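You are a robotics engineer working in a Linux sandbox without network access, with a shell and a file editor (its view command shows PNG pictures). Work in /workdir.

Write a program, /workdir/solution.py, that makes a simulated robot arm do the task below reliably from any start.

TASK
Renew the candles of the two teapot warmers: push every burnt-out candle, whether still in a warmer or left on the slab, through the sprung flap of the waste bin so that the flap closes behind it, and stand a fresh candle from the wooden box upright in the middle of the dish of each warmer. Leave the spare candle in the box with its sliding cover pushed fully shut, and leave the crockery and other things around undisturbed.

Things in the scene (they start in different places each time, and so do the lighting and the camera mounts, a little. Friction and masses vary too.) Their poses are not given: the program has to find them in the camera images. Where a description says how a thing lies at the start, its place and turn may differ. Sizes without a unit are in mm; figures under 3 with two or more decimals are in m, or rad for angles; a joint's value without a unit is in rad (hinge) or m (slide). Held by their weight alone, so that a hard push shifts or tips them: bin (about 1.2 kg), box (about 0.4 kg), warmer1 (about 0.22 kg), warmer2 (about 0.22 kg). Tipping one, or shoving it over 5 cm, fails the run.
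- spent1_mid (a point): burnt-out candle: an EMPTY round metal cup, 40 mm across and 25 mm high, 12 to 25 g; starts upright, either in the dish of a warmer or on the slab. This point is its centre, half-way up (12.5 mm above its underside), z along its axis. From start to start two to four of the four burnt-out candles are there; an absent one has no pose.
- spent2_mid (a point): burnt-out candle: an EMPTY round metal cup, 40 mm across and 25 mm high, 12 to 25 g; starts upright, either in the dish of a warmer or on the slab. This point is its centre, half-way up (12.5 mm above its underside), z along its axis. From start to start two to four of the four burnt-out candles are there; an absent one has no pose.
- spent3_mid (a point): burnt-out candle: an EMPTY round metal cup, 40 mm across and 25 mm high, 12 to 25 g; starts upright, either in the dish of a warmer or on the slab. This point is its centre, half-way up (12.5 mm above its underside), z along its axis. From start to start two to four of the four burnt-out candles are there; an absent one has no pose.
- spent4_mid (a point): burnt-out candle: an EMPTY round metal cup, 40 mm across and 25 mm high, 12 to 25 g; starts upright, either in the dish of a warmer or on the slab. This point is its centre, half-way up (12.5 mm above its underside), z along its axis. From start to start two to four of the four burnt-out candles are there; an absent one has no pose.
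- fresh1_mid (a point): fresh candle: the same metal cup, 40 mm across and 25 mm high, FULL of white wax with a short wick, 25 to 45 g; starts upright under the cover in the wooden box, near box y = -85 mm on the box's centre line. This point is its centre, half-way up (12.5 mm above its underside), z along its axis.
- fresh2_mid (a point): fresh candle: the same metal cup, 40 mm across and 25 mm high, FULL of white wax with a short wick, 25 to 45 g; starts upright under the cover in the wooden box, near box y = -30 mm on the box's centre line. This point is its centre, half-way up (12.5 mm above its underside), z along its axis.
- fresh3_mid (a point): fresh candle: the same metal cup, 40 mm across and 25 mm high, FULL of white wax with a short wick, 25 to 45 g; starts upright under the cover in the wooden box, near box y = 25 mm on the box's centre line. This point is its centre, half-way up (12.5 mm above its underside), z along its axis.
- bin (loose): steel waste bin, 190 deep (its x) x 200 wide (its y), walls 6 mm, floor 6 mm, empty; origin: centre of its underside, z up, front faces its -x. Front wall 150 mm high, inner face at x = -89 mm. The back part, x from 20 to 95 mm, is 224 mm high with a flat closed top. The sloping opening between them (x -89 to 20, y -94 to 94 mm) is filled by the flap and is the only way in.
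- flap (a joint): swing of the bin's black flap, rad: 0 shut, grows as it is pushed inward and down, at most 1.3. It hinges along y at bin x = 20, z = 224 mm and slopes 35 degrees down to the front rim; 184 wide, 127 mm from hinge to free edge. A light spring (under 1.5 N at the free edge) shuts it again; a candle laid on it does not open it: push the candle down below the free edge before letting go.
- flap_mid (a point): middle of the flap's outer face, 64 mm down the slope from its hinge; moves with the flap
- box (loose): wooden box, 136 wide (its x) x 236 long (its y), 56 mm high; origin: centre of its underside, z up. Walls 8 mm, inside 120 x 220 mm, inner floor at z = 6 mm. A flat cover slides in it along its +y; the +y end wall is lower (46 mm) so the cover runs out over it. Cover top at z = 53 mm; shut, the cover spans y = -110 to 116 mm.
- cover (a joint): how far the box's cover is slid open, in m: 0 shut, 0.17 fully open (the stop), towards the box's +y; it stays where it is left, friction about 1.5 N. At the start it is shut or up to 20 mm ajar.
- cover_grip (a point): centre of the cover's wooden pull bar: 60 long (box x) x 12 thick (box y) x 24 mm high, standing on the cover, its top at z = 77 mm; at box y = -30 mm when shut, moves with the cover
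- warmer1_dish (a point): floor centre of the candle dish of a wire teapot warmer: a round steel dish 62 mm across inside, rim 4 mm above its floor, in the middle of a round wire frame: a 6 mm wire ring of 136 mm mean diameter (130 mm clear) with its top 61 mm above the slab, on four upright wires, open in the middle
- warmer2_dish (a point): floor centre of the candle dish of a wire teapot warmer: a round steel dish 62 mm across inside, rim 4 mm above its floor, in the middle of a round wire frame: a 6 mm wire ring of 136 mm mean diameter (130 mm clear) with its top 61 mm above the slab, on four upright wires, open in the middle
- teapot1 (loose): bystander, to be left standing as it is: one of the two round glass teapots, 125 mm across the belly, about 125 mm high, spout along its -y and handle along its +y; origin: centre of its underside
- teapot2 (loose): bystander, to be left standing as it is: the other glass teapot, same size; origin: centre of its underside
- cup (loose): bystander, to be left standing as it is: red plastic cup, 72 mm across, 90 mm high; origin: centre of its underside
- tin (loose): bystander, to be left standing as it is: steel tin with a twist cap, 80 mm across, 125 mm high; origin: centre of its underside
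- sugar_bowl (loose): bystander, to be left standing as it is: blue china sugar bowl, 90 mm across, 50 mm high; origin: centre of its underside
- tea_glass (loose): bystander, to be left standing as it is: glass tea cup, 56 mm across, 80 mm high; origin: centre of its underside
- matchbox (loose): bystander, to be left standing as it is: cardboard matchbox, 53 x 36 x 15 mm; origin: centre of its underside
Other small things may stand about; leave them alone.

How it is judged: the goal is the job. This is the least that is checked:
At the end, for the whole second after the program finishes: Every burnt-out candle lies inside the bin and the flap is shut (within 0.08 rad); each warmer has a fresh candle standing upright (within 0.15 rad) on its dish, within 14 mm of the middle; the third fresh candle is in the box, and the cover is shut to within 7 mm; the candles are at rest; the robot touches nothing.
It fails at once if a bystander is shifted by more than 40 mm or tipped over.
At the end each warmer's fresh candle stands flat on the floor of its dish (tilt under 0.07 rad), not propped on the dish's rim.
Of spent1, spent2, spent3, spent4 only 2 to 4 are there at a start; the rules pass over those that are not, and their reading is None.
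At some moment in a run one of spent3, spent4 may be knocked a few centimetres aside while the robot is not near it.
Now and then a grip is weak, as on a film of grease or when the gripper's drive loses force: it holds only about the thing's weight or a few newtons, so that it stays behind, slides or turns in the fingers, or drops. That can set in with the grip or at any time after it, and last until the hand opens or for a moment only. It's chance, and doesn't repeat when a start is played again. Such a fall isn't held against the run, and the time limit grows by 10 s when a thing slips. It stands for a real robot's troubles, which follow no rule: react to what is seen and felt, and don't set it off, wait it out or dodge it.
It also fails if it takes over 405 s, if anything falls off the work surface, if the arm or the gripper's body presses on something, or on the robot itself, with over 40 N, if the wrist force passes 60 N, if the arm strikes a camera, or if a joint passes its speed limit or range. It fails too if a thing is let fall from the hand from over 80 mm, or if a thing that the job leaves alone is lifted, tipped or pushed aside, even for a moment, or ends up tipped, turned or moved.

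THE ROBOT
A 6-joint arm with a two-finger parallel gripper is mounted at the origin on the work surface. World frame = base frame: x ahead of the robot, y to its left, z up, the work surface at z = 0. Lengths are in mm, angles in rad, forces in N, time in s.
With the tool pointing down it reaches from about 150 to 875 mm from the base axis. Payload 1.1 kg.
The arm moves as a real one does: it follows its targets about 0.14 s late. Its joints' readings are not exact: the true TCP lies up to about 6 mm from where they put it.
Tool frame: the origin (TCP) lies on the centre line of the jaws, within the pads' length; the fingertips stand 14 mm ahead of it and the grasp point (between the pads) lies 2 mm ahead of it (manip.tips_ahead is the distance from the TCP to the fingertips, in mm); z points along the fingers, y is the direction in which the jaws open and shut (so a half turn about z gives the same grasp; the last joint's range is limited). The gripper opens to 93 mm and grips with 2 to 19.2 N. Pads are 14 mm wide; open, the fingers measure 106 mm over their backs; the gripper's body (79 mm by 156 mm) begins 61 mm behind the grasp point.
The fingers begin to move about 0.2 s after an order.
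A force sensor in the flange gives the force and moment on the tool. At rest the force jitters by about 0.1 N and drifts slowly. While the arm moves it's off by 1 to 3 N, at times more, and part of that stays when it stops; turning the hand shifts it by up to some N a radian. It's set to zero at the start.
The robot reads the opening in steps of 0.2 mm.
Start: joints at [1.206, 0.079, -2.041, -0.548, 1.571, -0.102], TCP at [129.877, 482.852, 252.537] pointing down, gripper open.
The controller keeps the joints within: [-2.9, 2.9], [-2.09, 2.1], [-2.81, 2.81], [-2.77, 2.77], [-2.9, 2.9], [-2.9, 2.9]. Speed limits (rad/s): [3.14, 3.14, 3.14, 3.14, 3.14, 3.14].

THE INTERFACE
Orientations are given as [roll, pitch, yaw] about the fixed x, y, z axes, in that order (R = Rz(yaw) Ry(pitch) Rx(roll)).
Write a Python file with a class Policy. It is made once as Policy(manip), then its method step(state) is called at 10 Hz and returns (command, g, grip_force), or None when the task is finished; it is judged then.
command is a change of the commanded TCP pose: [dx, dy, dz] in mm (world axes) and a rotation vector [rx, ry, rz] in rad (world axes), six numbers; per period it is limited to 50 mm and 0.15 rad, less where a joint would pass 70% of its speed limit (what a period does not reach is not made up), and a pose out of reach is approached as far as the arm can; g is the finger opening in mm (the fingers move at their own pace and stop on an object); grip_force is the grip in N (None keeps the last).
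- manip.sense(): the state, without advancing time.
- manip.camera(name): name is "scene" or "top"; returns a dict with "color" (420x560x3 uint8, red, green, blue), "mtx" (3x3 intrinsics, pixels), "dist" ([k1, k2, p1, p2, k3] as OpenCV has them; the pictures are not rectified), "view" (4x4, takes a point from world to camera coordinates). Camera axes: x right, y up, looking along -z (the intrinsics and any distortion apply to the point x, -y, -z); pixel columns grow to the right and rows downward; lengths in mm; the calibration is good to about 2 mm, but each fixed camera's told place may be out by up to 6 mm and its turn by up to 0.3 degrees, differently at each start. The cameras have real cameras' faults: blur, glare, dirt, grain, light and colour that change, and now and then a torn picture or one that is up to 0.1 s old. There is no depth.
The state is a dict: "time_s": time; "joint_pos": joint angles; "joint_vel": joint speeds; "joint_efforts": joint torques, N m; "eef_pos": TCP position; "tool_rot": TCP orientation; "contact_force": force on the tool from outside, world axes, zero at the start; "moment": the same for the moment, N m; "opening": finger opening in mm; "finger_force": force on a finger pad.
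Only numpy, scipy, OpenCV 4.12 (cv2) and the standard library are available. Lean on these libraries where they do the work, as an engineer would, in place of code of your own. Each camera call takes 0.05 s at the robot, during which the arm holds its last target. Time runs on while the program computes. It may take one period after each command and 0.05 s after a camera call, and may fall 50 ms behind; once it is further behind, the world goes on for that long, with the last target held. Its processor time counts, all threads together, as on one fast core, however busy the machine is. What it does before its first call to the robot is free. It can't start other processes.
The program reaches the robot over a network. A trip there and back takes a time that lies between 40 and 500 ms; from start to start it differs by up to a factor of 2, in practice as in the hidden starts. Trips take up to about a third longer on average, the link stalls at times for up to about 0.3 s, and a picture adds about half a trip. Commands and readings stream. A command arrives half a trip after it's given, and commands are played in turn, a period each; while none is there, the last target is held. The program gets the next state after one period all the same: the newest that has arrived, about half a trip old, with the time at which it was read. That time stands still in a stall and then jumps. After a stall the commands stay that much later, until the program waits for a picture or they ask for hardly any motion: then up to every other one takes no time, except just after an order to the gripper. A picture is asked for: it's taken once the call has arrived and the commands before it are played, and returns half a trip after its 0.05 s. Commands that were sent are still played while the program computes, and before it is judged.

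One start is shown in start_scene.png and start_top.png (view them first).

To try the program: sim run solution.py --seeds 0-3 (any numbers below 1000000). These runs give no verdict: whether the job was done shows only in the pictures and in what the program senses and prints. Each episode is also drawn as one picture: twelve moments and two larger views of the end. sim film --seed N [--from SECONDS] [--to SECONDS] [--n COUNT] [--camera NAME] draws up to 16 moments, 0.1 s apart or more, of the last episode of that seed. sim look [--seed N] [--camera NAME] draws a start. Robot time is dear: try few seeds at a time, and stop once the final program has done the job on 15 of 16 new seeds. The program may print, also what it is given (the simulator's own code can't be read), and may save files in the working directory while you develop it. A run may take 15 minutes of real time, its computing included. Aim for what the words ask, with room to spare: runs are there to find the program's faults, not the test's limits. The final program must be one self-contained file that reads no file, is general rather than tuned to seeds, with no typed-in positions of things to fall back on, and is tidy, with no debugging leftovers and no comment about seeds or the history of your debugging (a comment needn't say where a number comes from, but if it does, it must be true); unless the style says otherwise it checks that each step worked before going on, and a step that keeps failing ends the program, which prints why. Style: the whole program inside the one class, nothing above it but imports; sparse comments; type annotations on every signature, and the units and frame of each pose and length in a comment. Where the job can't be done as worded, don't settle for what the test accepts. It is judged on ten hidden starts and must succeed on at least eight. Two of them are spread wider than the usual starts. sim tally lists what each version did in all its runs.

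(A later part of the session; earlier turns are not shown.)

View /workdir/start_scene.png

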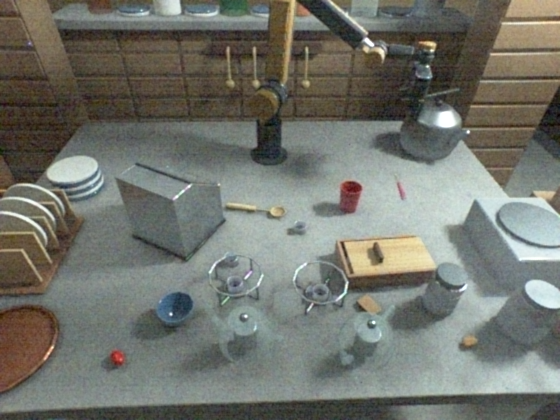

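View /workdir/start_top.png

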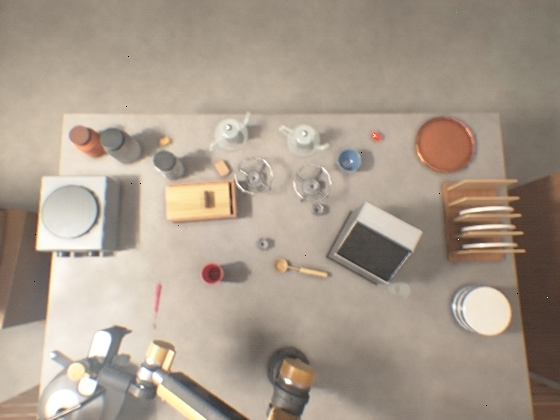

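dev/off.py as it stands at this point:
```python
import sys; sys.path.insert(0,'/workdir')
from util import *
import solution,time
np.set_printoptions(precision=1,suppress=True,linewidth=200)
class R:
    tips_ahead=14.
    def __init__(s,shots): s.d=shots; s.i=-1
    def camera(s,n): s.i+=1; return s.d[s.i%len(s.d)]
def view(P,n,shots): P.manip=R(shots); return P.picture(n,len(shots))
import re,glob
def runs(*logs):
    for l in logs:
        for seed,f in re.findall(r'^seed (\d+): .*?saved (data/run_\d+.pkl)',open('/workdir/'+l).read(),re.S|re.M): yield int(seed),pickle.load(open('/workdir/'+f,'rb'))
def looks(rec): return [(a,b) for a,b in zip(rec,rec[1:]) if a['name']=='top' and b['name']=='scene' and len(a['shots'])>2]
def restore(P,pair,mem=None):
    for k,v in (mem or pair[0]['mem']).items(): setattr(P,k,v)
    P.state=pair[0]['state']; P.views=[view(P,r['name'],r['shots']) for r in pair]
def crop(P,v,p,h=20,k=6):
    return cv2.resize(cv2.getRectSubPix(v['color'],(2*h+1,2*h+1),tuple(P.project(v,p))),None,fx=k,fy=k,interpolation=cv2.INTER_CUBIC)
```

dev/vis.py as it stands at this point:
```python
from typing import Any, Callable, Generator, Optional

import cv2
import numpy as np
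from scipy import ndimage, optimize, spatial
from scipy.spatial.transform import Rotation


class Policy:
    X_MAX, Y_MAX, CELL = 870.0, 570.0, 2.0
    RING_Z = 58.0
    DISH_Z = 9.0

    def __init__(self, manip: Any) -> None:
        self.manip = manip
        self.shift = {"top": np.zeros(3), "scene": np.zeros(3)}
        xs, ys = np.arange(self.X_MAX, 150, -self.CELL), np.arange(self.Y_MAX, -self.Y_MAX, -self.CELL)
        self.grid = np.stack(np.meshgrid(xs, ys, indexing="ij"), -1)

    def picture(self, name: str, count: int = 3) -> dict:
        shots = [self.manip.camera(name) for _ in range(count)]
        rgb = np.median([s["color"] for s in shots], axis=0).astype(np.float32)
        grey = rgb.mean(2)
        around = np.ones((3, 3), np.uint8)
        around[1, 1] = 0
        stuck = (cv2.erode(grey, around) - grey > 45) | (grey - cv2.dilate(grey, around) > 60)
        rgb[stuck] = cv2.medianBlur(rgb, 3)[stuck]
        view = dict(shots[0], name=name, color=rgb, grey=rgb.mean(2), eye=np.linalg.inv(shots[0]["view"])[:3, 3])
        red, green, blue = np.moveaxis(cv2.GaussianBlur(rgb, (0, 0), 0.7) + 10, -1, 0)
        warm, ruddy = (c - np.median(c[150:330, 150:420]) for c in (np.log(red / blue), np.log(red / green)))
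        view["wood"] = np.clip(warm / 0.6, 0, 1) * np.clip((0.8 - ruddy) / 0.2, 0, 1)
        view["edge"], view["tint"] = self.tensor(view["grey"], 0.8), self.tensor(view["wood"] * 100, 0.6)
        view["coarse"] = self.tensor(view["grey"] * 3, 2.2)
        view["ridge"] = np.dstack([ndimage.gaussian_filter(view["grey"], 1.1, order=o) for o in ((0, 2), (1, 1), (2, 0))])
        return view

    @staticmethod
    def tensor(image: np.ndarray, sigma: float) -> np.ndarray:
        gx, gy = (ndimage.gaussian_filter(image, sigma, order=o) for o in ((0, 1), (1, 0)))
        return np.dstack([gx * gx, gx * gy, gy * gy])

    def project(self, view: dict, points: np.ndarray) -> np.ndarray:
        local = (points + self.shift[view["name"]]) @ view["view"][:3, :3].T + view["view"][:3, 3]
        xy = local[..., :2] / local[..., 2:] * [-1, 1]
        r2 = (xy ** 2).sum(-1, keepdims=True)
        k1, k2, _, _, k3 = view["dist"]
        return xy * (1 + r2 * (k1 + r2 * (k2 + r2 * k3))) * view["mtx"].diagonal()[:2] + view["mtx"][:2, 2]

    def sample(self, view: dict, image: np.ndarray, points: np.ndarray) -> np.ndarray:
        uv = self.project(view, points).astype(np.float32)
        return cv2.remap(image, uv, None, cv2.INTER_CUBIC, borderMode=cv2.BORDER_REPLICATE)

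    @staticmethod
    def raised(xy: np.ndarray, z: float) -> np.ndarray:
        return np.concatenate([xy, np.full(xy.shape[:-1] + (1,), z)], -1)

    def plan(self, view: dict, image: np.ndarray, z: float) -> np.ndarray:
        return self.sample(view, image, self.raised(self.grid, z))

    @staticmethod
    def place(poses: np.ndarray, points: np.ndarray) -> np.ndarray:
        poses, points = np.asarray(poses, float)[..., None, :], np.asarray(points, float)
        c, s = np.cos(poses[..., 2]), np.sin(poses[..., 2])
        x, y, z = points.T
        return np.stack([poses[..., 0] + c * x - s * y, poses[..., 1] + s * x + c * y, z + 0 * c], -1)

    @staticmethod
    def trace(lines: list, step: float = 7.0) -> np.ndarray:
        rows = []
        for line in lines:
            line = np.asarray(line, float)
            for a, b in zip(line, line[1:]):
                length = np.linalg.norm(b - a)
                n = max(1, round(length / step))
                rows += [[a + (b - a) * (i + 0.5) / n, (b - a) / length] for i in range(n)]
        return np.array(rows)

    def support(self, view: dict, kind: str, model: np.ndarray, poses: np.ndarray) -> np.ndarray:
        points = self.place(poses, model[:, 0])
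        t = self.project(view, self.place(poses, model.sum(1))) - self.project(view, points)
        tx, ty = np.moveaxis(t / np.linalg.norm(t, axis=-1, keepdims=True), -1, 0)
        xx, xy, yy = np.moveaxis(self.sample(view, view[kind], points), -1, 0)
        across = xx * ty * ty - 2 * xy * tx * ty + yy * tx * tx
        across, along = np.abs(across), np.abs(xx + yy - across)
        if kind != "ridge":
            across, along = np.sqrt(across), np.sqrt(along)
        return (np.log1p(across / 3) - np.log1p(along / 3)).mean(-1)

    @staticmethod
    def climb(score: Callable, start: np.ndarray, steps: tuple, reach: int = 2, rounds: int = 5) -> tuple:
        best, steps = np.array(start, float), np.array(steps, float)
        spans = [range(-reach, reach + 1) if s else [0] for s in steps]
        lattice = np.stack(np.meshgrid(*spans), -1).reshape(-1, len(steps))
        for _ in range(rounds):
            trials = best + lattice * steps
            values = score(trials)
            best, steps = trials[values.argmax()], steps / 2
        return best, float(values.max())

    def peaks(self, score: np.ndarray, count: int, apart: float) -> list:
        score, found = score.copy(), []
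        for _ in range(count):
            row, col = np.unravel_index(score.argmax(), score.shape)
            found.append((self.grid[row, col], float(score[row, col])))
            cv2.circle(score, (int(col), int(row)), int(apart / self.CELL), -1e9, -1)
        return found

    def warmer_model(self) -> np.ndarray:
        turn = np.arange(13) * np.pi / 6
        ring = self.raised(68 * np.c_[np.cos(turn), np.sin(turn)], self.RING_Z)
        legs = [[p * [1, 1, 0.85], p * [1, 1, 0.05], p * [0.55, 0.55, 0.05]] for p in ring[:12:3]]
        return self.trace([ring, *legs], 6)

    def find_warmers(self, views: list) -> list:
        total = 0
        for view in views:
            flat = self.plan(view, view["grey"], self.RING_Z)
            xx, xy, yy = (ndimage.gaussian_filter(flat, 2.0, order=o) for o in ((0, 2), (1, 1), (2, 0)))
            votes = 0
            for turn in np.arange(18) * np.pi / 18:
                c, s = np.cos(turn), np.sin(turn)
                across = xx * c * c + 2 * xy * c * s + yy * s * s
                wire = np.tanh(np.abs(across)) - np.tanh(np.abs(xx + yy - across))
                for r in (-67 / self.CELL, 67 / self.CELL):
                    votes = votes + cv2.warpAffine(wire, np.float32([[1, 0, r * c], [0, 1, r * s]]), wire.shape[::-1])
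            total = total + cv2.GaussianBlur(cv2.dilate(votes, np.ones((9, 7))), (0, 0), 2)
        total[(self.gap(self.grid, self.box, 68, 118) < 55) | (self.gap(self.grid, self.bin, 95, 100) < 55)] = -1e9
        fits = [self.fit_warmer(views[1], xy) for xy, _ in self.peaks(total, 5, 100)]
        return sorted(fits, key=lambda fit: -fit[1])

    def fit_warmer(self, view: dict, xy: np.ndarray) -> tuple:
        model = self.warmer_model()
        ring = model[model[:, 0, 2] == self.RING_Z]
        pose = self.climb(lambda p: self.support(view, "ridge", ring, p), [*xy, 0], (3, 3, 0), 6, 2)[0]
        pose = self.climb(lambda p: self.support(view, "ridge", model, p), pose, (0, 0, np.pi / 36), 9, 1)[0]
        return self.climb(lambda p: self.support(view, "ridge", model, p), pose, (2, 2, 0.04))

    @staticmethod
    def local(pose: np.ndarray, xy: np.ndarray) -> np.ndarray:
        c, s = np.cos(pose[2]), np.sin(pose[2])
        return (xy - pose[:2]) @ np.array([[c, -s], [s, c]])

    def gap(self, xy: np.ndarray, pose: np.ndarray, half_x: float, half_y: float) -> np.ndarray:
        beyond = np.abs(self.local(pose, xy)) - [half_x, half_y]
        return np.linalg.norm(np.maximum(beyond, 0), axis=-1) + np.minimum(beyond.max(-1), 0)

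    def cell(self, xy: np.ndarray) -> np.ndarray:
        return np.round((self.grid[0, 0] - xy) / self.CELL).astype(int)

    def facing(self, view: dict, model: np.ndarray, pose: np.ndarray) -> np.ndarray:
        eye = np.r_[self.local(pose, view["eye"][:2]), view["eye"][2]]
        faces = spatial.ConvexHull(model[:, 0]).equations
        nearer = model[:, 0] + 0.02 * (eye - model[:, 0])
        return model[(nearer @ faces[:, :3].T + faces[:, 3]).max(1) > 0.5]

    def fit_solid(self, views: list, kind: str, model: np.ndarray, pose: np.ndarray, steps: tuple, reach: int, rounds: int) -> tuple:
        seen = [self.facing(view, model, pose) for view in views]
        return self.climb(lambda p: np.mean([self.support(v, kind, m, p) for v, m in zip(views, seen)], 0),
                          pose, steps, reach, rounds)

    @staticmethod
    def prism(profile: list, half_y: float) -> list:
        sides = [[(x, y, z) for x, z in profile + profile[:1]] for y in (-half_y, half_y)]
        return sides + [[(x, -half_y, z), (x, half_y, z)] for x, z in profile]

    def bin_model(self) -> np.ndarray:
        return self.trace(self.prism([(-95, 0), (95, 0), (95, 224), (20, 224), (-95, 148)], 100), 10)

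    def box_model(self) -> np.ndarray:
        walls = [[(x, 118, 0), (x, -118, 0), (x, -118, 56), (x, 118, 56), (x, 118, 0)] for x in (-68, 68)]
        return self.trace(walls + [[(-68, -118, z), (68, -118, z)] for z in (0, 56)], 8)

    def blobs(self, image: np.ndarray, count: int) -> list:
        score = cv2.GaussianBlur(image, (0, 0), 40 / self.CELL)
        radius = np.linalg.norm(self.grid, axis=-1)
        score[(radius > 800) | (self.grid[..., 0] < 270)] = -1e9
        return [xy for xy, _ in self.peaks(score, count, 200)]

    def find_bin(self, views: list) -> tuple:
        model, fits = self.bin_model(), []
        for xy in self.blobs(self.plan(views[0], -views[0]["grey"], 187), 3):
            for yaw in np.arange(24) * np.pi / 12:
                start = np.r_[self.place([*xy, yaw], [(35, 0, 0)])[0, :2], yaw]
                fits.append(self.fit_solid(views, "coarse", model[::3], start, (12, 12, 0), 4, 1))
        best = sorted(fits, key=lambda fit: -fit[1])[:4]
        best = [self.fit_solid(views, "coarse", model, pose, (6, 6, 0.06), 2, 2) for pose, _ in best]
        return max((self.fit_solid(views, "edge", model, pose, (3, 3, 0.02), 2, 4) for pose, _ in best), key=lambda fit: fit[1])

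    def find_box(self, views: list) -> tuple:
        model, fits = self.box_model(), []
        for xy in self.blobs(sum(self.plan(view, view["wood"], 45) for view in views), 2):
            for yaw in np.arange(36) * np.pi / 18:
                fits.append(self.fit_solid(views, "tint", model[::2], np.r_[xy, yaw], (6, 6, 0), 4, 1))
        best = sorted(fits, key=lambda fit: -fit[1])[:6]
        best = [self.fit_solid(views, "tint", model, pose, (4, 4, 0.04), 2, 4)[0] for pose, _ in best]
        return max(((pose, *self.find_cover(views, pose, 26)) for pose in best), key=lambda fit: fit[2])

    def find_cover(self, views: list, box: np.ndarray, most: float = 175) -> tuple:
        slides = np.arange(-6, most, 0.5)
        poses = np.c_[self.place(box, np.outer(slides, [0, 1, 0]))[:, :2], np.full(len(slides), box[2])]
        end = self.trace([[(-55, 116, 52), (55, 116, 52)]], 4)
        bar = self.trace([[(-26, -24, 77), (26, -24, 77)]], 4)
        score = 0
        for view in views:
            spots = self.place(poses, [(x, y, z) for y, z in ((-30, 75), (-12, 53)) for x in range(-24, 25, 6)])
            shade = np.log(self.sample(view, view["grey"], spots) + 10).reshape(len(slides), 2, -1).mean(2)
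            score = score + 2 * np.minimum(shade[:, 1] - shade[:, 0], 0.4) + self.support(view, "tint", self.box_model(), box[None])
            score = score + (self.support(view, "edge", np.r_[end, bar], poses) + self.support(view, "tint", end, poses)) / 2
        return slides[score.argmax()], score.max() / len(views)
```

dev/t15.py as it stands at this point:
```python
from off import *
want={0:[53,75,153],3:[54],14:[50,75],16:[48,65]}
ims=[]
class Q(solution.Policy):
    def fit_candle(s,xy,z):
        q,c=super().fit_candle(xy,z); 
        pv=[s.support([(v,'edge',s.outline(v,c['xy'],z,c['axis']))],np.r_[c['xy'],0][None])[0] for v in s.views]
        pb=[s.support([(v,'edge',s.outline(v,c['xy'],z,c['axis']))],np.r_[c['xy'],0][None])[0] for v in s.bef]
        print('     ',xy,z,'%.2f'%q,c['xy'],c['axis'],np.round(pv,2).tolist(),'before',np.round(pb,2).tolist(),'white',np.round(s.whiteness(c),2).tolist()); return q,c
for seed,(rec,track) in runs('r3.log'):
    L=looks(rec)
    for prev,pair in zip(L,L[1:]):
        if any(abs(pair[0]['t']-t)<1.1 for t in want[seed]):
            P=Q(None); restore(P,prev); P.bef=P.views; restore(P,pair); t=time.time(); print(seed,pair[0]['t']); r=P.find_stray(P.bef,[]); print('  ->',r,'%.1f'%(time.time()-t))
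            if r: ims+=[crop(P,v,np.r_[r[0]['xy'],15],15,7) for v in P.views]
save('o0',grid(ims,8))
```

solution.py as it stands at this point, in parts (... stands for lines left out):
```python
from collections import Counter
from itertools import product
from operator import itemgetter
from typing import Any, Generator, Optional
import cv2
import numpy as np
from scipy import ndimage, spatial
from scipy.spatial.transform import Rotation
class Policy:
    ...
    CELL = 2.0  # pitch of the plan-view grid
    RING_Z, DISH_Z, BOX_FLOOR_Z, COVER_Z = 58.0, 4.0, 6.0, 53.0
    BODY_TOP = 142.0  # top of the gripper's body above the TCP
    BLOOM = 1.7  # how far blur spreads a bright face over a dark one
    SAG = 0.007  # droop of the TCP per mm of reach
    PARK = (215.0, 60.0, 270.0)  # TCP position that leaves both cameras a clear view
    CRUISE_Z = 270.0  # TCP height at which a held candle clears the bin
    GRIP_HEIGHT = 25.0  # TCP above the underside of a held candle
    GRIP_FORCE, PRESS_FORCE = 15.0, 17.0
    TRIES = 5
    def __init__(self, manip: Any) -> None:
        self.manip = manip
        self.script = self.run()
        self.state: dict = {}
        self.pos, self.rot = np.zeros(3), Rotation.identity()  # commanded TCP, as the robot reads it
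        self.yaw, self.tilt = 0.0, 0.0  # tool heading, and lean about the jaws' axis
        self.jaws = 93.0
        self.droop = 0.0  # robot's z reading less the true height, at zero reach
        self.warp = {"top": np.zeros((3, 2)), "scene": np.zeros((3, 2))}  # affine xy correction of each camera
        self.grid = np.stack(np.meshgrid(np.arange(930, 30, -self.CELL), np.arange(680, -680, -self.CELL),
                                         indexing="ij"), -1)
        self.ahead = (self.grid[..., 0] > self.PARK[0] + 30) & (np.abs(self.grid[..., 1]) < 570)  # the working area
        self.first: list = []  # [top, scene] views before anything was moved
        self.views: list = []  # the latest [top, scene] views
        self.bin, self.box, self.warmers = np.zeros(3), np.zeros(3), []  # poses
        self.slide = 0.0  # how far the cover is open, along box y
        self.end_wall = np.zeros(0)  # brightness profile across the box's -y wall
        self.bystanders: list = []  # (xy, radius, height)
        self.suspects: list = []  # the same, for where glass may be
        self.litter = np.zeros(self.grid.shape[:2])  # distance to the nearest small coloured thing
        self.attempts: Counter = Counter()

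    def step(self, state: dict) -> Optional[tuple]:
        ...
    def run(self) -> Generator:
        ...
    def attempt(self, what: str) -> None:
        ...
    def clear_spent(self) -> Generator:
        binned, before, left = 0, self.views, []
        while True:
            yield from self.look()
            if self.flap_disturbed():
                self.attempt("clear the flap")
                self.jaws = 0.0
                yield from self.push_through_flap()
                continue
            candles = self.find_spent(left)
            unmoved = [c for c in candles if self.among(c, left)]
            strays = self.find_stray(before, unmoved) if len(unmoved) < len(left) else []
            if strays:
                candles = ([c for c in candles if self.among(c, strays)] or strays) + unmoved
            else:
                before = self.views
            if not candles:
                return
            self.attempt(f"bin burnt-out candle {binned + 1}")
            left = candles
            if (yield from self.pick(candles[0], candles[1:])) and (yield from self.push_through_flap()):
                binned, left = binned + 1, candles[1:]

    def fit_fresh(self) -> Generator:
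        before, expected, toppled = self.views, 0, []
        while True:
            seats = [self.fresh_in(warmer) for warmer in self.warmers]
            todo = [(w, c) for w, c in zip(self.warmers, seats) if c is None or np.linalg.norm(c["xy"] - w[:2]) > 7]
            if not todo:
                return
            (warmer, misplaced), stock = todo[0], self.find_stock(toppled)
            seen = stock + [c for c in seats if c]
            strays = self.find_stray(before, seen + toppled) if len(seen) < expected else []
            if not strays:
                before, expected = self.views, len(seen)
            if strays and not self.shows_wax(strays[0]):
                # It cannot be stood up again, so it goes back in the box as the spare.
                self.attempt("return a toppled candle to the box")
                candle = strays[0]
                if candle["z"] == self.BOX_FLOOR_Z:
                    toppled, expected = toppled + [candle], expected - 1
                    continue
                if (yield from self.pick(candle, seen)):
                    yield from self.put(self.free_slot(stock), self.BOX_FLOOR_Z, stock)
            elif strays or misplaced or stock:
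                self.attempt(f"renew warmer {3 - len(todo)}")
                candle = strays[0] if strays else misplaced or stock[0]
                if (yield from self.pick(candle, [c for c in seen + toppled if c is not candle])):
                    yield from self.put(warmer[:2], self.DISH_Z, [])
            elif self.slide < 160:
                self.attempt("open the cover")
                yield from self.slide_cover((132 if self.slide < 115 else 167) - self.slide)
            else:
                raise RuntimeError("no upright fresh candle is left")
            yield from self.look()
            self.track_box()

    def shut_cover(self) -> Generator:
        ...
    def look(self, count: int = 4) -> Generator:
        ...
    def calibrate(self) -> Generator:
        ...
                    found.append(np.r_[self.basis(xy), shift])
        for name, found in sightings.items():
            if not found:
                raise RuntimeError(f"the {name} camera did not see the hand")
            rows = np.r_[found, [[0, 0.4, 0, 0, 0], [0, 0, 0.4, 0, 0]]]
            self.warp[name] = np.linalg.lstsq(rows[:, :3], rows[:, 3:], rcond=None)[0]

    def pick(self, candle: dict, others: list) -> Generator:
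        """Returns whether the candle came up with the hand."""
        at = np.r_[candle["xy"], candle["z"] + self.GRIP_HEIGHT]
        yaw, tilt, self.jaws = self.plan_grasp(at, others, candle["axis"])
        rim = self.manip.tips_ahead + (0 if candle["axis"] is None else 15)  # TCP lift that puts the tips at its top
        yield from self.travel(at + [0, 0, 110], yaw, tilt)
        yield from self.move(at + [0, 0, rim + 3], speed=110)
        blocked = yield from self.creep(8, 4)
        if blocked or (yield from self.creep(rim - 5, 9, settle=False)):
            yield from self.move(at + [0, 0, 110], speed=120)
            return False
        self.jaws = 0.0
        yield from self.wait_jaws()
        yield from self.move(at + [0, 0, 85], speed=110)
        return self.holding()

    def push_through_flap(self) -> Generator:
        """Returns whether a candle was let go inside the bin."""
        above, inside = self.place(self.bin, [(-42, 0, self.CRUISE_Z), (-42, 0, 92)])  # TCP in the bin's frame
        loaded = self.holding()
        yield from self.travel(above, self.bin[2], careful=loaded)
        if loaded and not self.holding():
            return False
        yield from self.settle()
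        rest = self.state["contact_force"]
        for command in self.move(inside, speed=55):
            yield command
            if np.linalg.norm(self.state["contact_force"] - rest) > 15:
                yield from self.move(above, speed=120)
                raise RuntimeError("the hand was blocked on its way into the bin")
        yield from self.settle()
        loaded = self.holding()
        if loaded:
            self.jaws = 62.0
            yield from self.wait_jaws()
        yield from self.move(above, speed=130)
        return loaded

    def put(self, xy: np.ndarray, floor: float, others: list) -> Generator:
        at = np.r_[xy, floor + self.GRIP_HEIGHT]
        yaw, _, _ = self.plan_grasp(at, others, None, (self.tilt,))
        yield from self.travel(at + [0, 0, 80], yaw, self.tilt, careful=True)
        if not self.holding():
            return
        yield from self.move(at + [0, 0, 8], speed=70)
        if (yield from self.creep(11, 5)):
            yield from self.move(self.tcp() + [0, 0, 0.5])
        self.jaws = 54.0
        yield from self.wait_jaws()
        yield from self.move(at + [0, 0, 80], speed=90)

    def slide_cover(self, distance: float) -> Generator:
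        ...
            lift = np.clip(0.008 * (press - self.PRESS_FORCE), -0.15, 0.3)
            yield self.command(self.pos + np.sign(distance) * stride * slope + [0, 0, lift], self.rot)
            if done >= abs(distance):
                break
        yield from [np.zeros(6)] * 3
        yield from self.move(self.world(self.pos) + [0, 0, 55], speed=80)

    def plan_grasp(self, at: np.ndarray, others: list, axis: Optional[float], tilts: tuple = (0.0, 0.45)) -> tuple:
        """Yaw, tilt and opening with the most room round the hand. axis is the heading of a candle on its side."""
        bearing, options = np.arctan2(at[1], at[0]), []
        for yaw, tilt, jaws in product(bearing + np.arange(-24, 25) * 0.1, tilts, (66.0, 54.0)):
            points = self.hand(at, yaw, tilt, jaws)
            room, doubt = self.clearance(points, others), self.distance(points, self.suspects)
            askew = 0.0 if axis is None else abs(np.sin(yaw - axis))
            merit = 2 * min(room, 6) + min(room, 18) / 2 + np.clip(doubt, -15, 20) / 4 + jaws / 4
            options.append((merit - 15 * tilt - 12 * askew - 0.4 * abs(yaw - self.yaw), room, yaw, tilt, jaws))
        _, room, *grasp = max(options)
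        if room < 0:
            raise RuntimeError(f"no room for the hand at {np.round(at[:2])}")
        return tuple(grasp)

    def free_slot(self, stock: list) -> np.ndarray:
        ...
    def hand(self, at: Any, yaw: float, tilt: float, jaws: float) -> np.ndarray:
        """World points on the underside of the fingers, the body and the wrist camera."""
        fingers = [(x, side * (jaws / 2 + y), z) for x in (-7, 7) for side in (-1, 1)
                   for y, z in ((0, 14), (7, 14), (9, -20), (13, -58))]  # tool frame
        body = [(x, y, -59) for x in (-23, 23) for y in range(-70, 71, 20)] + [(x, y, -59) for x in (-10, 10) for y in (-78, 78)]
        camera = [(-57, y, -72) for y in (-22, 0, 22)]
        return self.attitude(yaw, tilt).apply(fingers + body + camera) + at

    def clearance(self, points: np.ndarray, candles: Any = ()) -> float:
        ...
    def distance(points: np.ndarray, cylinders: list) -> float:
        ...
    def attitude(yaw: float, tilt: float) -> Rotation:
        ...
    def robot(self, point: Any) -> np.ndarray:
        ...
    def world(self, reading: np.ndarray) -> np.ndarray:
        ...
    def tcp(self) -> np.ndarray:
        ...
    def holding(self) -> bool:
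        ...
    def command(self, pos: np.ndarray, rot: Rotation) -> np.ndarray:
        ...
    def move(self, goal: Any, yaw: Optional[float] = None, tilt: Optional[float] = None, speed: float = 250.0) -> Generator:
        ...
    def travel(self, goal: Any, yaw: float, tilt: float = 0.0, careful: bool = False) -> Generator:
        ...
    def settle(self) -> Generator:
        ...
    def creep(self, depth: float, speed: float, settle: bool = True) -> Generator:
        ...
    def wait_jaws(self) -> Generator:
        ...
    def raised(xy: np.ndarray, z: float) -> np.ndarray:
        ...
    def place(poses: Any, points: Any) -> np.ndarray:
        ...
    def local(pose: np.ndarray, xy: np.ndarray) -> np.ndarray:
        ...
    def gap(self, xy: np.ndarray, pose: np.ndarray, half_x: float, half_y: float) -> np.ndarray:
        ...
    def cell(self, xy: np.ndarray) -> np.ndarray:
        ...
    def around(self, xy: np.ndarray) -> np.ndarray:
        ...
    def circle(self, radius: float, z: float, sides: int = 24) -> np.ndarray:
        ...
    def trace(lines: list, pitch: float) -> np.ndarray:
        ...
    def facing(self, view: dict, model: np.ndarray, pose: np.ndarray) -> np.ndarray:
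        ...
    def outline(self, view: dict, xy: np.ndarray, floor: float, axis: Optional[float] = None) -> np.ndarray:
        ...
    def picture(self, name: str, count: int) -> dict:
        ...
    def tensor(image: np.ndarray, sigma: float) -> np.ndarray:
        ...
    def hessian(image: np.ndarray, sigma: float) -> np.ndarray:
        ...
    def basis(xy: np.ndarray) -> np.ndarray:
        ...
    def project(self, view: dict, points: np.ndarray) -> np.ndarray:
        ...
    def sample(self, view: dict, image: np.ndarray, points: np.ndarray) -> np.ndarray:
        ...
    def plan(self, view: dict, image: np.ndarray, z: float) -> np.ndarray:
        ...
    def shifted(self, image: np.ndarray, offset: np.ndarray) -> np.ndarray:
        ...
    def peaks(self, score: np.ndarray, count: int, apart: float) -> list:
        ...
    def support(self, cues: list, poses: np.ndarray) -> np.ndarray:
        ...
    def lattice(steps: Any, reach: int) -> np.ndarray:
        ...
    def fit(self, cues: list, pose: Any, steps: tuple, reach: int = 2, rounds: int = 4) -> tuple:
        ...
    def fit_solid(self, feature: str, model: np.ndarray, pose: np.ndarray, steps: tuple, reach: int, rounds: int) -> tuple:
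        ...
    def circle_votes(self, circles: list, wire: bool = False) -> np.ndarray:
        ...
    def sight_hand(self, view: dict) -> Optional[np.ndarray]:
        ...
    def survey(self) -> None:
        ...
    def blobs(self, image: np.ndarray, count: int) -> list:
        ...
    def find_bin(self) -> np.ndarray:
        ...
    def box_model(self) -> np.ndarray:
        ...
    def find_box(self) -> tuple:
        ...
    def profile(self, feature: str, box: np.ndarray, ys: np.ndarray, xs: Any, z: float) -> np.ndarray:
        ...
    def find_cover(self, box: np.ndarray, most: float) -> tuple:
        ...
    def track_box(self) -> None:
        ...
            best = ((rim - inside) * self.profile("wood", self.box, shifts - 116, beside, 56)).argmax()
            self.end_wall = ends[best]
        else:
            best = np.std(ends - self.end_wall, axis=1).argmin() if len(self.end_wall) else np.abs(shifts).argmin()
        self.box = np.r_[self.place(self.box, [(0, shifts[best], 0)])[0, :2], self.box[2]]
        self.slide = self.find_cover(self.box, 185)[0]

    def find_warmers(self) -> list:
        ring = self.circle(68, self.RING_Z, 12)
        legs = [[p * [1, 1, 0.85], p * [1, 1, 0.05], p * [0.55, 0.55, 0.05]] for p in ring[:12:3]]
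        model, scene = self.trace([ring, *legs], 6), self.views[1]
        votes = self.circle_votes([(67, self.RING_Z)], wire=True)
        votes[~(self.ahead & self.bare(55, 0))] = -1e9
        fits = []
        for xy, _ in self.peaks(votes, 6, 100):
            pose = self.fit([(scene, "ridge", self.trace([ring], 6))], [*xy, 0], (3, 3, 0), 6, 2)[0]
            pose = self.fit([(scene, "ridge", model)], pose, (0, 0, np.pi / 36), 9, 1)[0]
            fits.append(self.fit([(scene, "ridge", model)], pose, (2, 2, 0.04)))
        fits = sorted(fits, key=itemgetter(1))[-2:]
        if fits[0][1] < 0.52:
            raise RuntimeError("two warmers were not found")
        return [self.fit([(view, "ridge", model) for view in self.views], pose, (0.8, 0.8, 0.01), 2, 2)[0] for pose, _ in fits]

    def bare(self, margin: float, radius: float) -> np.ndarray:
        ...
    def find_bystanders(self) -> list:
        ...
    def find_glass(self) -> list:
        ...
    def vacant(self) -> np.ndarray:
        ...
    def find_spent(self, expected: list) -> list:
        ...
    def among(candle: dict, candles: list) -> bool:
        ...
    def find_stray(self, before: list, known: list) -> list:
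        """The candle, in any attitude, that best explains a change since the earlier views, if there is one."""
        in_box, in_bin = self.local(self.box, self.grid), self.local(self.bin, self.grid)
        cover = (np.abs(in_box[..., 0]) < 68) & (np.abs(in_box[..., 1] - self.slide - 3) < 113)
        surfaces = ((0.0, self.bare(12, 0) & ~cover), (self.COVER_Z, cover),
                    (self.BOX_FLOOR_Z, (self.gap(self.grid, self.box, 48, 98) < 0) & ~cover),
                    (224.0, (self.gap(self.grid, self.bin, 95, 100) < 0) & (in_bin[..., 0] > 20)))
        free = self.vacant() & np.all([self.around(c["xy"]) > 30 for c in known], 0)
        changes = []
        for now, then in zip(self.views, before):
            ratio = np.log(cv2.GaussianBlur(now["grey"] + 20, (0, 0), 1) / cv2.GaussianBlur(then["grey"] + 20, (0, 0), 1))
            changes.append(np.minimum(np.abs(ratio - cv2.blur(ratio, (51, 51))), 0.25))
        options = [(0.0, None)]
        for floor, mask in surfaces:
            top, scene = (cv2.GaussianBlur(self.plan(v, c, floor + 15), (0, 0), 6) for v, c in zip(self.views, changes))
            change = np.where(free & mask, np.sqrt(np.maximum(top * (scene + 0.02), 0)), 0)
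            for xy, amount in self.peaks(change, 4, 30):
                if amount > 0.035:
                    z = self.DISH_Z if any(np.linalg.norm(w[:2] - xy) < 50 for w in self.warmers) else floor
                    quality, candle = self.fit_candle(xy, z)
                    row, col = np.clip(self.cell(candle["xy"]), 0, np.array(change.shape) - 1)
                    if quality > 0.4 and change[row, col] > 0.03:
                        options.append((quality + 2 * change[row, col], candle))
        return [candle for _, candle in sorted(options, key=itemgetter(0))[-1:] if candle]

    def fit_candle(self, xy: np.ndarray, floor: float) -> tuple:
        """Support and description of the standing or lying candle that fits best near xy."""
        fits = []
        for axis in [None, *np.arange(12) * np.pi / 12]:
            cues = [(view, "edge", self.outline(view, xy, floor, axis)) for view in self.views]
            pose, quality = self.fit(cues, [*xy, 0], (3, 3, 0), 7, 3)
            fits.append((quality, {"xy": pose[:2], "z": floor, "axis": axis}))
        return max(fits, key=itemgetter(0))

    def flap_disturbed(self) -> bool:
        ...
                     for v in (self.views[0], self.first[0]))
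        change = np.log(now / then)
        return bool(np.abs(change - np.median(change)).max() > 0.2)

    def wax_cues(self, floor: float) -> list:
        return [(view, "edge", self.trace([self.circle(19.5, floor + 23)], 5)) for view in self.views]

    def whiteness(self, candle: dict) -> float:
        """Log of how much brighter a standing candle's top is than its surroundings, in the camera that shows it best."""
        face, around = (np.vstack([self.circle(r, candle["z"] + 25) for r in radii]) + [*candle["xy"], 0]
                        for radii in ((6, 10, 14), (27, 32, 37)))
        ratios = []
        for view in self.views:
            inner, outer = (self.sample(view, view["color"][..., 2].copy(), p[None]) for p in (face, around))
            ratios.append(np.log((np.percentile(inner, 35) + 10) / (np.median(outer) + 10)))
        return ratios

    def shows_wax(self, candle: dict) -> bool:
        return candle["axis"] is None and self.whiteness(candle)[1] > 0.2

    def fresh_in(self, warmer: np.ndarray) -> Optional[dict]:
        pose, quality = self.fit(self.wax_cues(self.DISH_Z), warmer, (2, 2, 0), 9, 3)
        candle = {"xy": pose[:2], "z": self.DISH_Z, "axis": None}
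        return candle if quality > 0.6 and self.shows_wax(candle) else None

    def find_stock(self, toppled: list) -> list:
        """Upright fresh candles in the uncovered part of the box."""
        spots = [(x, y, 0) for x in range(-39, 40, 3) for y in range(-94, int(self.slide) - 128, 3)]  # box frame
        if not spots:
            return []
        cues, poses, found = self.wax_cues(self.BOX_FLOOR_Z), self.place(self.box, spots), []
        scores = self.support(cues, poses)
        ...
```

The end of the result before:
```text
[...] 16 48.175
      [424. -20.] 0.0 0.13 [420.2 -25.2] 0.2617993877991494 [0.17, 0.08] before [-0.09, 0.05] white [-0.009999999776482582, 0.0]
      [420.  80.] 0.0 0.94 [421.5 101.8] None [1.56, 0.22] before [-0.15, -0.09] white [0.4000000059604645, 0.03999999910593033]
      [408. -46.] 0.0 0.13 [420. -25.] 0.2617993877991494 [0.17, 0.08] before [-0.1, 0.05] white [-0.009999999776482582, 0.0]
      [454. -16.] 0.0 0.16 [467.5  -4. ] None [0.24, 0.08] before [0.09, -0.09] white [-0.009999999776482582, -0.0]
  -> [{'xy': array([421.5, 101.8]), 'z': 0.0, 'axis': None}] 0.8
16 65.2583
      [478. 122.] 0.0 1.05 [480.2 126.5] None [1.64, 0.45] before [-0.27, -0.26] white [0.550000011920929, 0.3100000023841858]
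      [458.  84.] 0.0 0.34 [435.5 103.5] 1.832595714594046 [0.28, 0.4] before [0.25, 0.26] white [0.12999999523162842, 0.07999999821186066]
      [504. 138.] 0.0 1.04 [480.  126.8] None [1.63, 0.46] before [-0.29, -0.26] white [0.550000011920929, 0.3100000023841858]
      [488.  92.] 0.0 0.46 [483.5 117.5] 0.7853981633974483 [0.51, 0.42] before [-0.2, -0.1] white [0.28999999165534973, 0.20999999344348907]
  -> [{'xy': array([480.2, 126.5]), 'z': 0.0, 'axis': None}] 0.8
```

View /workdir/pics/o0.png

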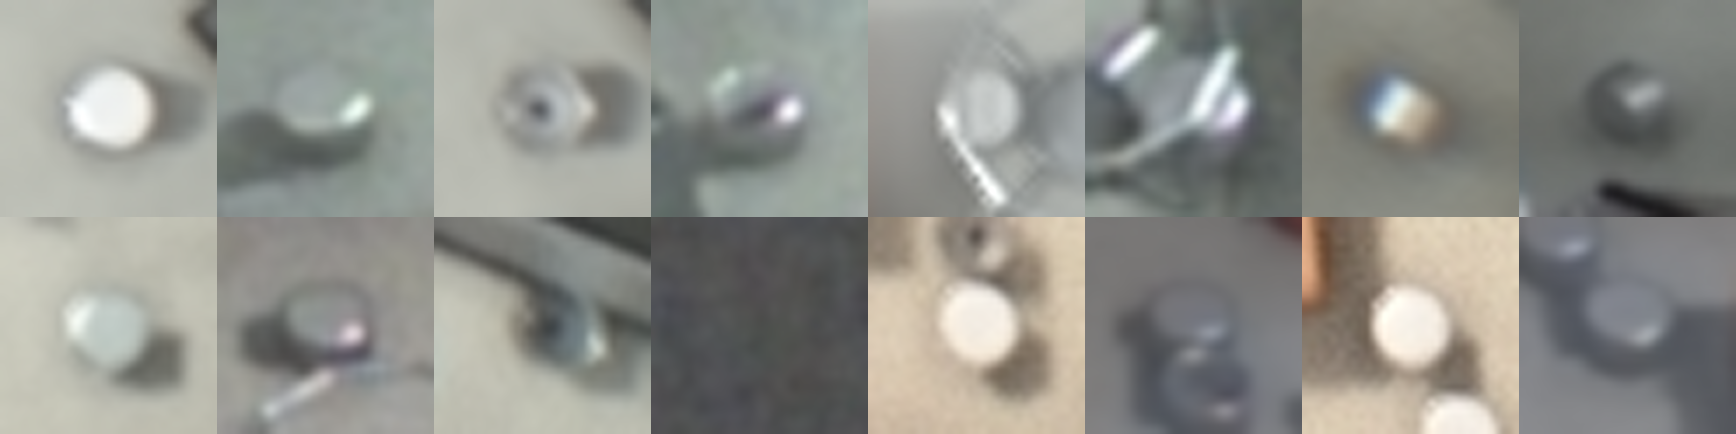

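```bash
cd /workdir; python3 - <<'E'
s=open('solution.py').read()
def rep(a,b,c=1):
    global s
    assert s.count(a)>=1,a
    s=s.replace(a,b)
def between(a,b,new):
    global s
    i=s.index(a); j=s.index(b,i) if b else len(s); s=s[:i]+new+s[j:]
rep('''        self.attempts: Counter''','''        self.missed: Optional[float] = None  # yaw of the last grasp, if it closed on nothing
        self.attempts: Counter''')
between("    def pick(","    def push_through_flap",'''    def pick(self, candle: dict, others: list) -> Generator:
        """Returns whether the candle came up with the hand."""
        at = np.r_[candle["xy"], candle["z"] + self.GRIP_HEIGHT]
        offset = min((at - [*warmer[:2], at[2]] for warmer in self.warmers), key=np.linalg.norm)
        radius = np.linalg.norm(offset) if candle["z"] <= self.DISH_Z else np.inf  # from the nearest warmer
        if 43 < radius < 78:
            yield from self.push_from_under_ring(at - offset, offset / radius, radius)
            return False
        yaw, tilt, self.jaws = self.plan_grasp(at, others, candle["axis"])
        rim = self.manip.tips_ahead + (0 if candle["axis"] is None else 15)  # TCP lift that puts the tips at its top
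        yield from self.travel(at + [0, 0, 110], yaw, tilt)
        yield from self.move(at + [0, 0, rim + 3], speed=110)
        if (yield from self.creep(8, 4)) or (yield from self.creep(rim - 5, 9, settle=False)):
            yield from self.move(at + [0, 0, 110], speed=120)
            return False
        self.jaws = 0.0
        yield from self.wait_jaws()
        self.missed = None if self.holding() else yaw
        if 78 <= radius < 98:
            at = at + offset * (98 / radius - 1)
            yield from self.move(at + [0, 0, 5], speed=30)
        yield from self.move(at + [0, 0, 92], speed=110)
        return self.holding()

    def push_from_under_ring(self, centre: np.ndarray, outward: np.ndarray, radius: float) -> Generator:
        """A candle under a warmer's ring would lift the warmer, so it is first pushed out with the shut fingers."""
        start = centre + outward * (radius - 33) + [0, 0, 3]
        yaw, _, _ = self.plan_grasp(centre + outward * 30, [], None, (0.0,))
        self.jaws = 0.0
        yield from self.travel(start + [0, 0, 100], yaw)
        yield from self.wait_jaws()
        yield from self.move(start + [0, 0, 30], speed=100)
        if not (yield from self.creep(30, 5)):
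            yield from self.move(centre + outward * 58 + [0, 0, 3], speed=20)
        yield from self.move(start + [0, 0, 10], speed=60)
        yield from self.move(start + [0, 0, 100], speed=100)

''')
rep("tilts: tuple = (0.0, 0.45)","tilts: tuple = (0.0, -0.2, 0.2, -0.45, 0.45)")
rep('''            options.append((merit - 15 * tilt - 12 * askew - 0.4 * abs(yaw - self.yaw), room, yaw, tilt, jaws))
''','''            repeat = 0.0 if self.missed is None else abs(np.cos(yaw - self.missed))
            cost = 25 * abs(tilt) + 12 * askew + 4 * repeat + 0.4 * abs(yaw - self.yaw)
            options.append((merit - cost, room, yaw, tilt, jaws))
''')
between("        fingers = [(x, side","        return self.attitude(yaw, tilt).apply",'''        fingers = [(x, side * (jaws / 2 + y), z) for x in (-7, 7) for side in (-1, 1)
                   for y, z in ((0, 14), (7, 14), (9, -20), (13, -58))]  # tool frame
        between = [(x, y * jaws, z) for x in (-7, 7) for y in np.linspace(-0.4, 0.4, 9) for z in (14, -25)]
        rim = [(x, y) for x in (-23, 23) for y in range(-70, 71, 20)] + [(x, y) for x in (-10, 10) for y in (-78, 78)]
        body = [(x, y, z) for x, y in rim for z in (-59, -self.BODY_TOP)]
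        camera = [(-57, y, z) for y in (-22, 0, 22) for z in (-72, -115)]
''')
rep("apply(fingers + body + camera)","apply(fingers + between + body + camera)")
rep("World points on the underside of the fingers, the body and the wrist camera.","World points on the fingers, the space they close through, the body and the wrist camera.")
rep('''            cues = [(view, "edge", self.outline(view, xy, floor, axis)) for view in self.views]
            pose, quality = self.fit(cues, [*xy, 0], (3, 3, 0), 7, 3)
            fits.append((quality, {''','''            top, scene = ((view, "edge", self.outline(view, xy, floor, axis)) for view in self.views)
            pose, quality = self.fit([top, top, scene], [*xy, 0], (3, 3, 0), 7, 3)
            fits.append((quality + 0.07 * (axis is None), {''')
rep("if quality > 0.4 and change[row, col] > 0.03:","if quality > 0.46 and change[row, col] > 0.04:")
between("    def whiteness","    def fresh_in",'''    def shows_wax(self, candle: dict) -> bool:
        """Whether it stands with a white top. From above a metal underside can glint white too, so the scene camera decides."""
        scene = self.views[1]
        face, around = (np.vstack([self.circle(r, candle["z"] + 23) for r in radii]) + [*candle["xy"], 0]
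                        for radii in ((6, 10, 14), (30, 38, 46)))
        inner, outer = (self.sample(scene, scene["color"][..., 2].copy(), points[None]) + 10 for points in (face, around))
        self.white = float(np.percentile(inner, 35) / np.percentile(outer, 65))
        return candle["axis"] is None and self.white > 1.22

''')
rep('''                if candle["z"] == self.BOX_FLOOR_Z:
                    toppled, expected = toppled + [candle], expected - 1
                    continue
                if (yield from self.pick(candle, seen)):
                    yield from self.put(self.free_slot(stock), self.BOX_FLOOR_Z, stock)
''','''                slot = candle["xy"] if candle["z"] == self.BOX_FLOOR_Z else self.free_slot(stock)
                if candle["z"] == self.BOX_FLOOR_Z or ((yield from self.pick(candle, seen))
                                                       and (yield from self.put(slot, self.BOX_FLOOR_Z, stock))):
                    toppled, expected = toppled + [dict(candle, xy=slot, z=self.BOX_FLOOR_Z)], expected - 1
''')
rep('''        if not self.holding():
            return
        yield from self.move(at + [0, 0, 8], speed=70)''','''        if not self.holding():
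            return False
        yield from self.move(at + [0, 0, 8], speed=70)''')
rep('''        self.jaws = 54.0
        yield from self.wait_jaws()
        yield from self.move(at + [0, 0, 80], speed=90)
''','''        held, self.jaws = self.holding(), 54.0
        yield from self.wait_jaws()
        yield from self.move(at + [0, 0, 80], speed=90)
        return held
''')
rep('''    def put(self, xy: np.ndarray, floor: float, others: list) -> Generator:
''','''    def put(self, xy: np.ndarray, floor: float, others: list) -> Generator:
        """Returns whether the candle was still held when it was set down."""
''')
rep('''            yield from self.look()
            self.track_box()

    def shut''','''            yield from self.look()
            self.track_box()
            self.track_warmers()

    def shut''')
rep('''            yield from self.look()
            if self.flap_disturbed():''','''            yield from self.look()
            self.track_warmers()
            if self.flap_disturbed():''')
between("    def find_warmers","        votes = self.circle_votes([(67",'''    def warmer_model(self) -> np.ndarray:
        ring = self.circle(68, self.RING_Z, 12)
        legs = [[p * [1, 1, 0.85], p * [1, 1, 0.05], p * [0.55, 0.55, 0.05]] for p in ring[:12:3]]
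        return self.trace([ring, *legs], 6)

    def track_warmers(self) -> None:
        cues = [(view, "ridge", self.warmer_model()) for view in self.views]
        if self.support(cues[1:], np.array(self.warmers)).min() < 0.45:
            self.warmers = self.find_warmers()
        else:
            self.warmers = [self.fit(cues, pose, (0.8, 0.8, 0.01), 2, 2)[0] for pose in self.warmers]

    def find_warmers(self) -> list:
        model, scene = self.warmer_model(), self.views[1]
        ring = model[model[:, 0, 2] == self.RING_Z]
''')
rep('''self.trace([ring], 6))], [*xy, 0]''','''ring)], [*xy, 0]''')
rep("votes[~(self.ahead & self.bare(55, 0))]","votes[~(self.ahead & self.bare(55, 0))]")
open('solution.py','w').write(s)
E
cd dev; sed -i "s/'white',np.round(s.whiteness(c),2).tolist()/'white',s.shows_wax(c),'%.2f'%s.white/" t15.py; python3 t15.py | grep -- "->\|None\|^[0-9]"; cat > t16.py <<'E'
from off import *
for seed,(rec,track) in runs(*sys.argv[1:]):
    P=solution.Policy(None); out=[]
    for pair in looks(rec)[1:]:
        restore(P,pair); sup=P.support([(P.views[1],'ridge',P.warmer_model())],np.array(P.warmers)).min(); o=['%.2f'%sup]
        if P.slide>100:
            for c in P.find_stock([]): P.shows_wax(c); o.append('b%.2f'%P.white)
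            for w in P.warmers:
                q=P.fit(P.wax_cues(4),w,(2,2,0),9,3); P.shows_wax(dict(xy=q[0][:2],z=4,axis=None)); o.append('w%.2f/%.2f'%(q[1],P.white))
        out.append(' '.join(o))
    print(seed,' | '.join(out))
E
python3 t16.py r1.log r2.log r3.log
```

```text
0 52.9667
      [ 520. -196.] 0.0 1.25 [ 521.5 -200.5] None [1.56, 0.43] before [-0.19, -0.09] white False 1.08
      [ 532. -224.] 0.0 1.25 [ 521.5 -200. ] None [1.53, 0.48] before [-0.19, -0.06] white False 1.07
      [ 550. -198.] 0.0 1.10 [ 524.5 -200.2] None [1.3, 0.5] before [-0.22, -0.04] white False 1.08
  -> [{'xy': array([ 521.5, -200.5]), 'z': 0.0, 'axis': None}] 1.0
0 75.15
      [ 532. -226.] 0.0 0.27 [ 529.8 -220. ] None [0.23, 0.12] before [-0.16, -0.11] white False 1.00
      [ 530. -196.] 0.0 0.26 [ 530. -220.] None [0.23, 0.12] before [-0.16, -0.11] white False 1.00
      [ 436. -286.] 0.0 0.66 [ 426.2 -293.5] None [1.02, -0.27] before [-0.06, -0.25] white False 0.99
      [ 432. -256.] 0.0 0.61 [ 423.8 -264.2] None [0.54, 0.42] before [0.03, 0.06] white False 0.90
  -> [{'xy': array([ 426.2, -293.5]), 'z': 0.0, 'axis': None}] 0.9
0 153.2417
      [600.  88.] 0.0 1.05 [599.2  78.2] None [1.33, 0.29] before [0.34, -0.04] white True 1.43
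      [608.  54.] 4.0 0.98 [599.  78.] None [1.32, 0.29] before [0.33, 0.14] white True 1.40
      [578.  66.] 4.0 1.05 [598.2  78. ] None [1.34, 0.24] before [0.34, 0.16] white True 1.38
      [630.  76.] 0.0 0.90 [604.5  79. ] None [1.04, 0.42] before [0.29, -0.12] white True 1.47
      [580. 208.] 6.0 1.05 [570.2 182.5] None [1.14, 0.66] before [0.82, 0.67] white True 2.22
  -> [{'xy': array([599.2,  78.2]), 'z': 0.0, 'axis': None}] 1.5
3 54.4917
      [490.  38.] 0.0 0.18 [505.   61.2] None [0.15, 0.05] before [-0.58, -0.12] white False 1.01
      [  70. -588.] 0.0 0.72 [  66.2 -573. ] None [0.84, 0.28] before [0.03, -0.02] white False 1.14
  -> [{'xy': array([  66.2, -573. ]), 'z': 0.0, 'axis': None}] 0.8
14 50.1583
      [ 476. -122.] 0.0 0.34 [ 482. -137.] None [0.14, 0.53] before [-0.09, 0.41] white False 0.93
      [ 464. -150.] 0.0 0.34 [ 482.  -137.2] None [0.13, 0.54] before [-0.09, 0.41] white False 0.94
  -> [{'xy': array([473.2,  31.5]), 'z': 0.0, 'axis': np.float64(2.8797932657906435)}] 0.9
14 75.4917
      [468.   6.] 0.0 0.16 [476.2  -3. ] None [0.11, 0.05] before [-0.05, -0.03] white False 0.98
      [490.  28.] 0.0 0.16 [467.5  16. ] None [0.1, 0.13] before [0.19, 0.4] white False 0.97
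      [442.  22.] 0.0 0.18 [467.5  15.2] None [0.1, 0.14] before [0.16, 0.39] white False 0.97
  -> [{'xy': array([ 398. , -339.5]), 'z': 0.0, 'axis': np.float64(1.5707963267948966)}] 1.0
16 48.175
      [424. -20.] 0.0 0.17 [431.5 -20.8] None [0.13, 0.04] before [0.55, 0.32] white False 0.97
      [420.  80.] 0.0 1.26 [422.2 101.8] None [1.56, 0.19] before [-0.16, -0.1] white False 1.03
      [408. -46.] 0.0 0.20 [393. -34.] None [0.09, -0.01] before [0.14, 0.03] white False 0.90
      [454. -16.] 0.0 0.25 [466.8  -4.8] None [0.24, 0.07] before [0.06, -0.13] white False 0.99
  -> [{'xy': array([422.2, 101.8]), 'z': 0.0, 'axis': None}] 0.9
16 65.2583
      [478. 122.] 0.0 1.31 [480.2 126.5] None [1.64, 0.45] before [-0.27, -0.26] white False 1.10
      [458.  84.] 0.0 0.57 [463.2 109.5] None [0.68, 0.14] before [0.42, 0.34] white False 0.78
      [504. 138.] 0.0 1.31 [480.  126.8] None [1.63, 0.46] before [-0.29, -0.26] white False 1.10
      [488.  92.] 0.0 0.58 [465.5 112.2] None [0.65, 0.23] before [0.39, 0.1] white False 0.82
  -> [{'xy': array([480.2, 126.5]), 'z': 0.0, 'axis': None}] 1.0
4 0.82 | 0.94 | 0.92 | 0.91 | 0.88 b2.12 w1.83/1.56 w0.35/0.98 | 0.86 w1.83/1.56 w1.61/1.64 | 0.86 w1.84/1.58 w1.62/1.64
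1 0.78 | 0.77 | 0.79 | 0.80 | 0.79 | 0.78 b2.55 b2.46 w0.34/0.82 w0.37/0.89 | 0.74 b2.61 w1.73/1.51 w0.36/0.90 | 0.74 w1.73/1.51 w1.54/1.58 | 0.75 w1.74/1.50 w1.57/1.58 | 0.75
2 0.79 | 0.78 | 0.80 | 0.76 | 0.76 | 0.76 b2.33 w1.69/1.55 w0.36/0.76 | 0.76 w1.71/1.53 w1.98/1.60 | 0.76 w1.71/1.53 w2.00/1.59 | 0.76
9 0.87 | 0.86 | 0.84 | 0.80 | 0.80 | 0.80 | 0.81 b2.29 w1.35/1.63 w0.30/1.16 | 0.85 w1.35/1.63 w1.44/1.66 | 0.84 w1.36/1.62 w1.45/1.67 | 0.85
11 0.80 | 0.76 | 0.77 | 0.75 | 0.75 | 0.76 | 0.78 b2.43 w1.58/1.72 w0.40/0.83 | 0.78 w1.64/1.70 w1.34/1.69 | 0.78 w1.64/1.69 w1.33/1.67
0 0.81 | 0.76 | 0.81 | 0.81 | 0.77 | 0.79 | 0.78 b2.24 w0.54/0.85 w0.40/0.71 | -0.01 b2.26 w1.49/1.68 w0.07/0.99 | 0.00 w1.48/1.63 w1.49/1.32 | -0.03 w1.49/1.66 w1.48/1.34
3 1.00 | 1.00 | 1.00 | 1.00 | 1.00 | 1.00
14 0.83 | 0.95 | 0.94
16 0.84 | 0.84 | 0.85 | 0.85 | 0.83 | 0.84 | 0.84 | 0.84 | 0.84
```

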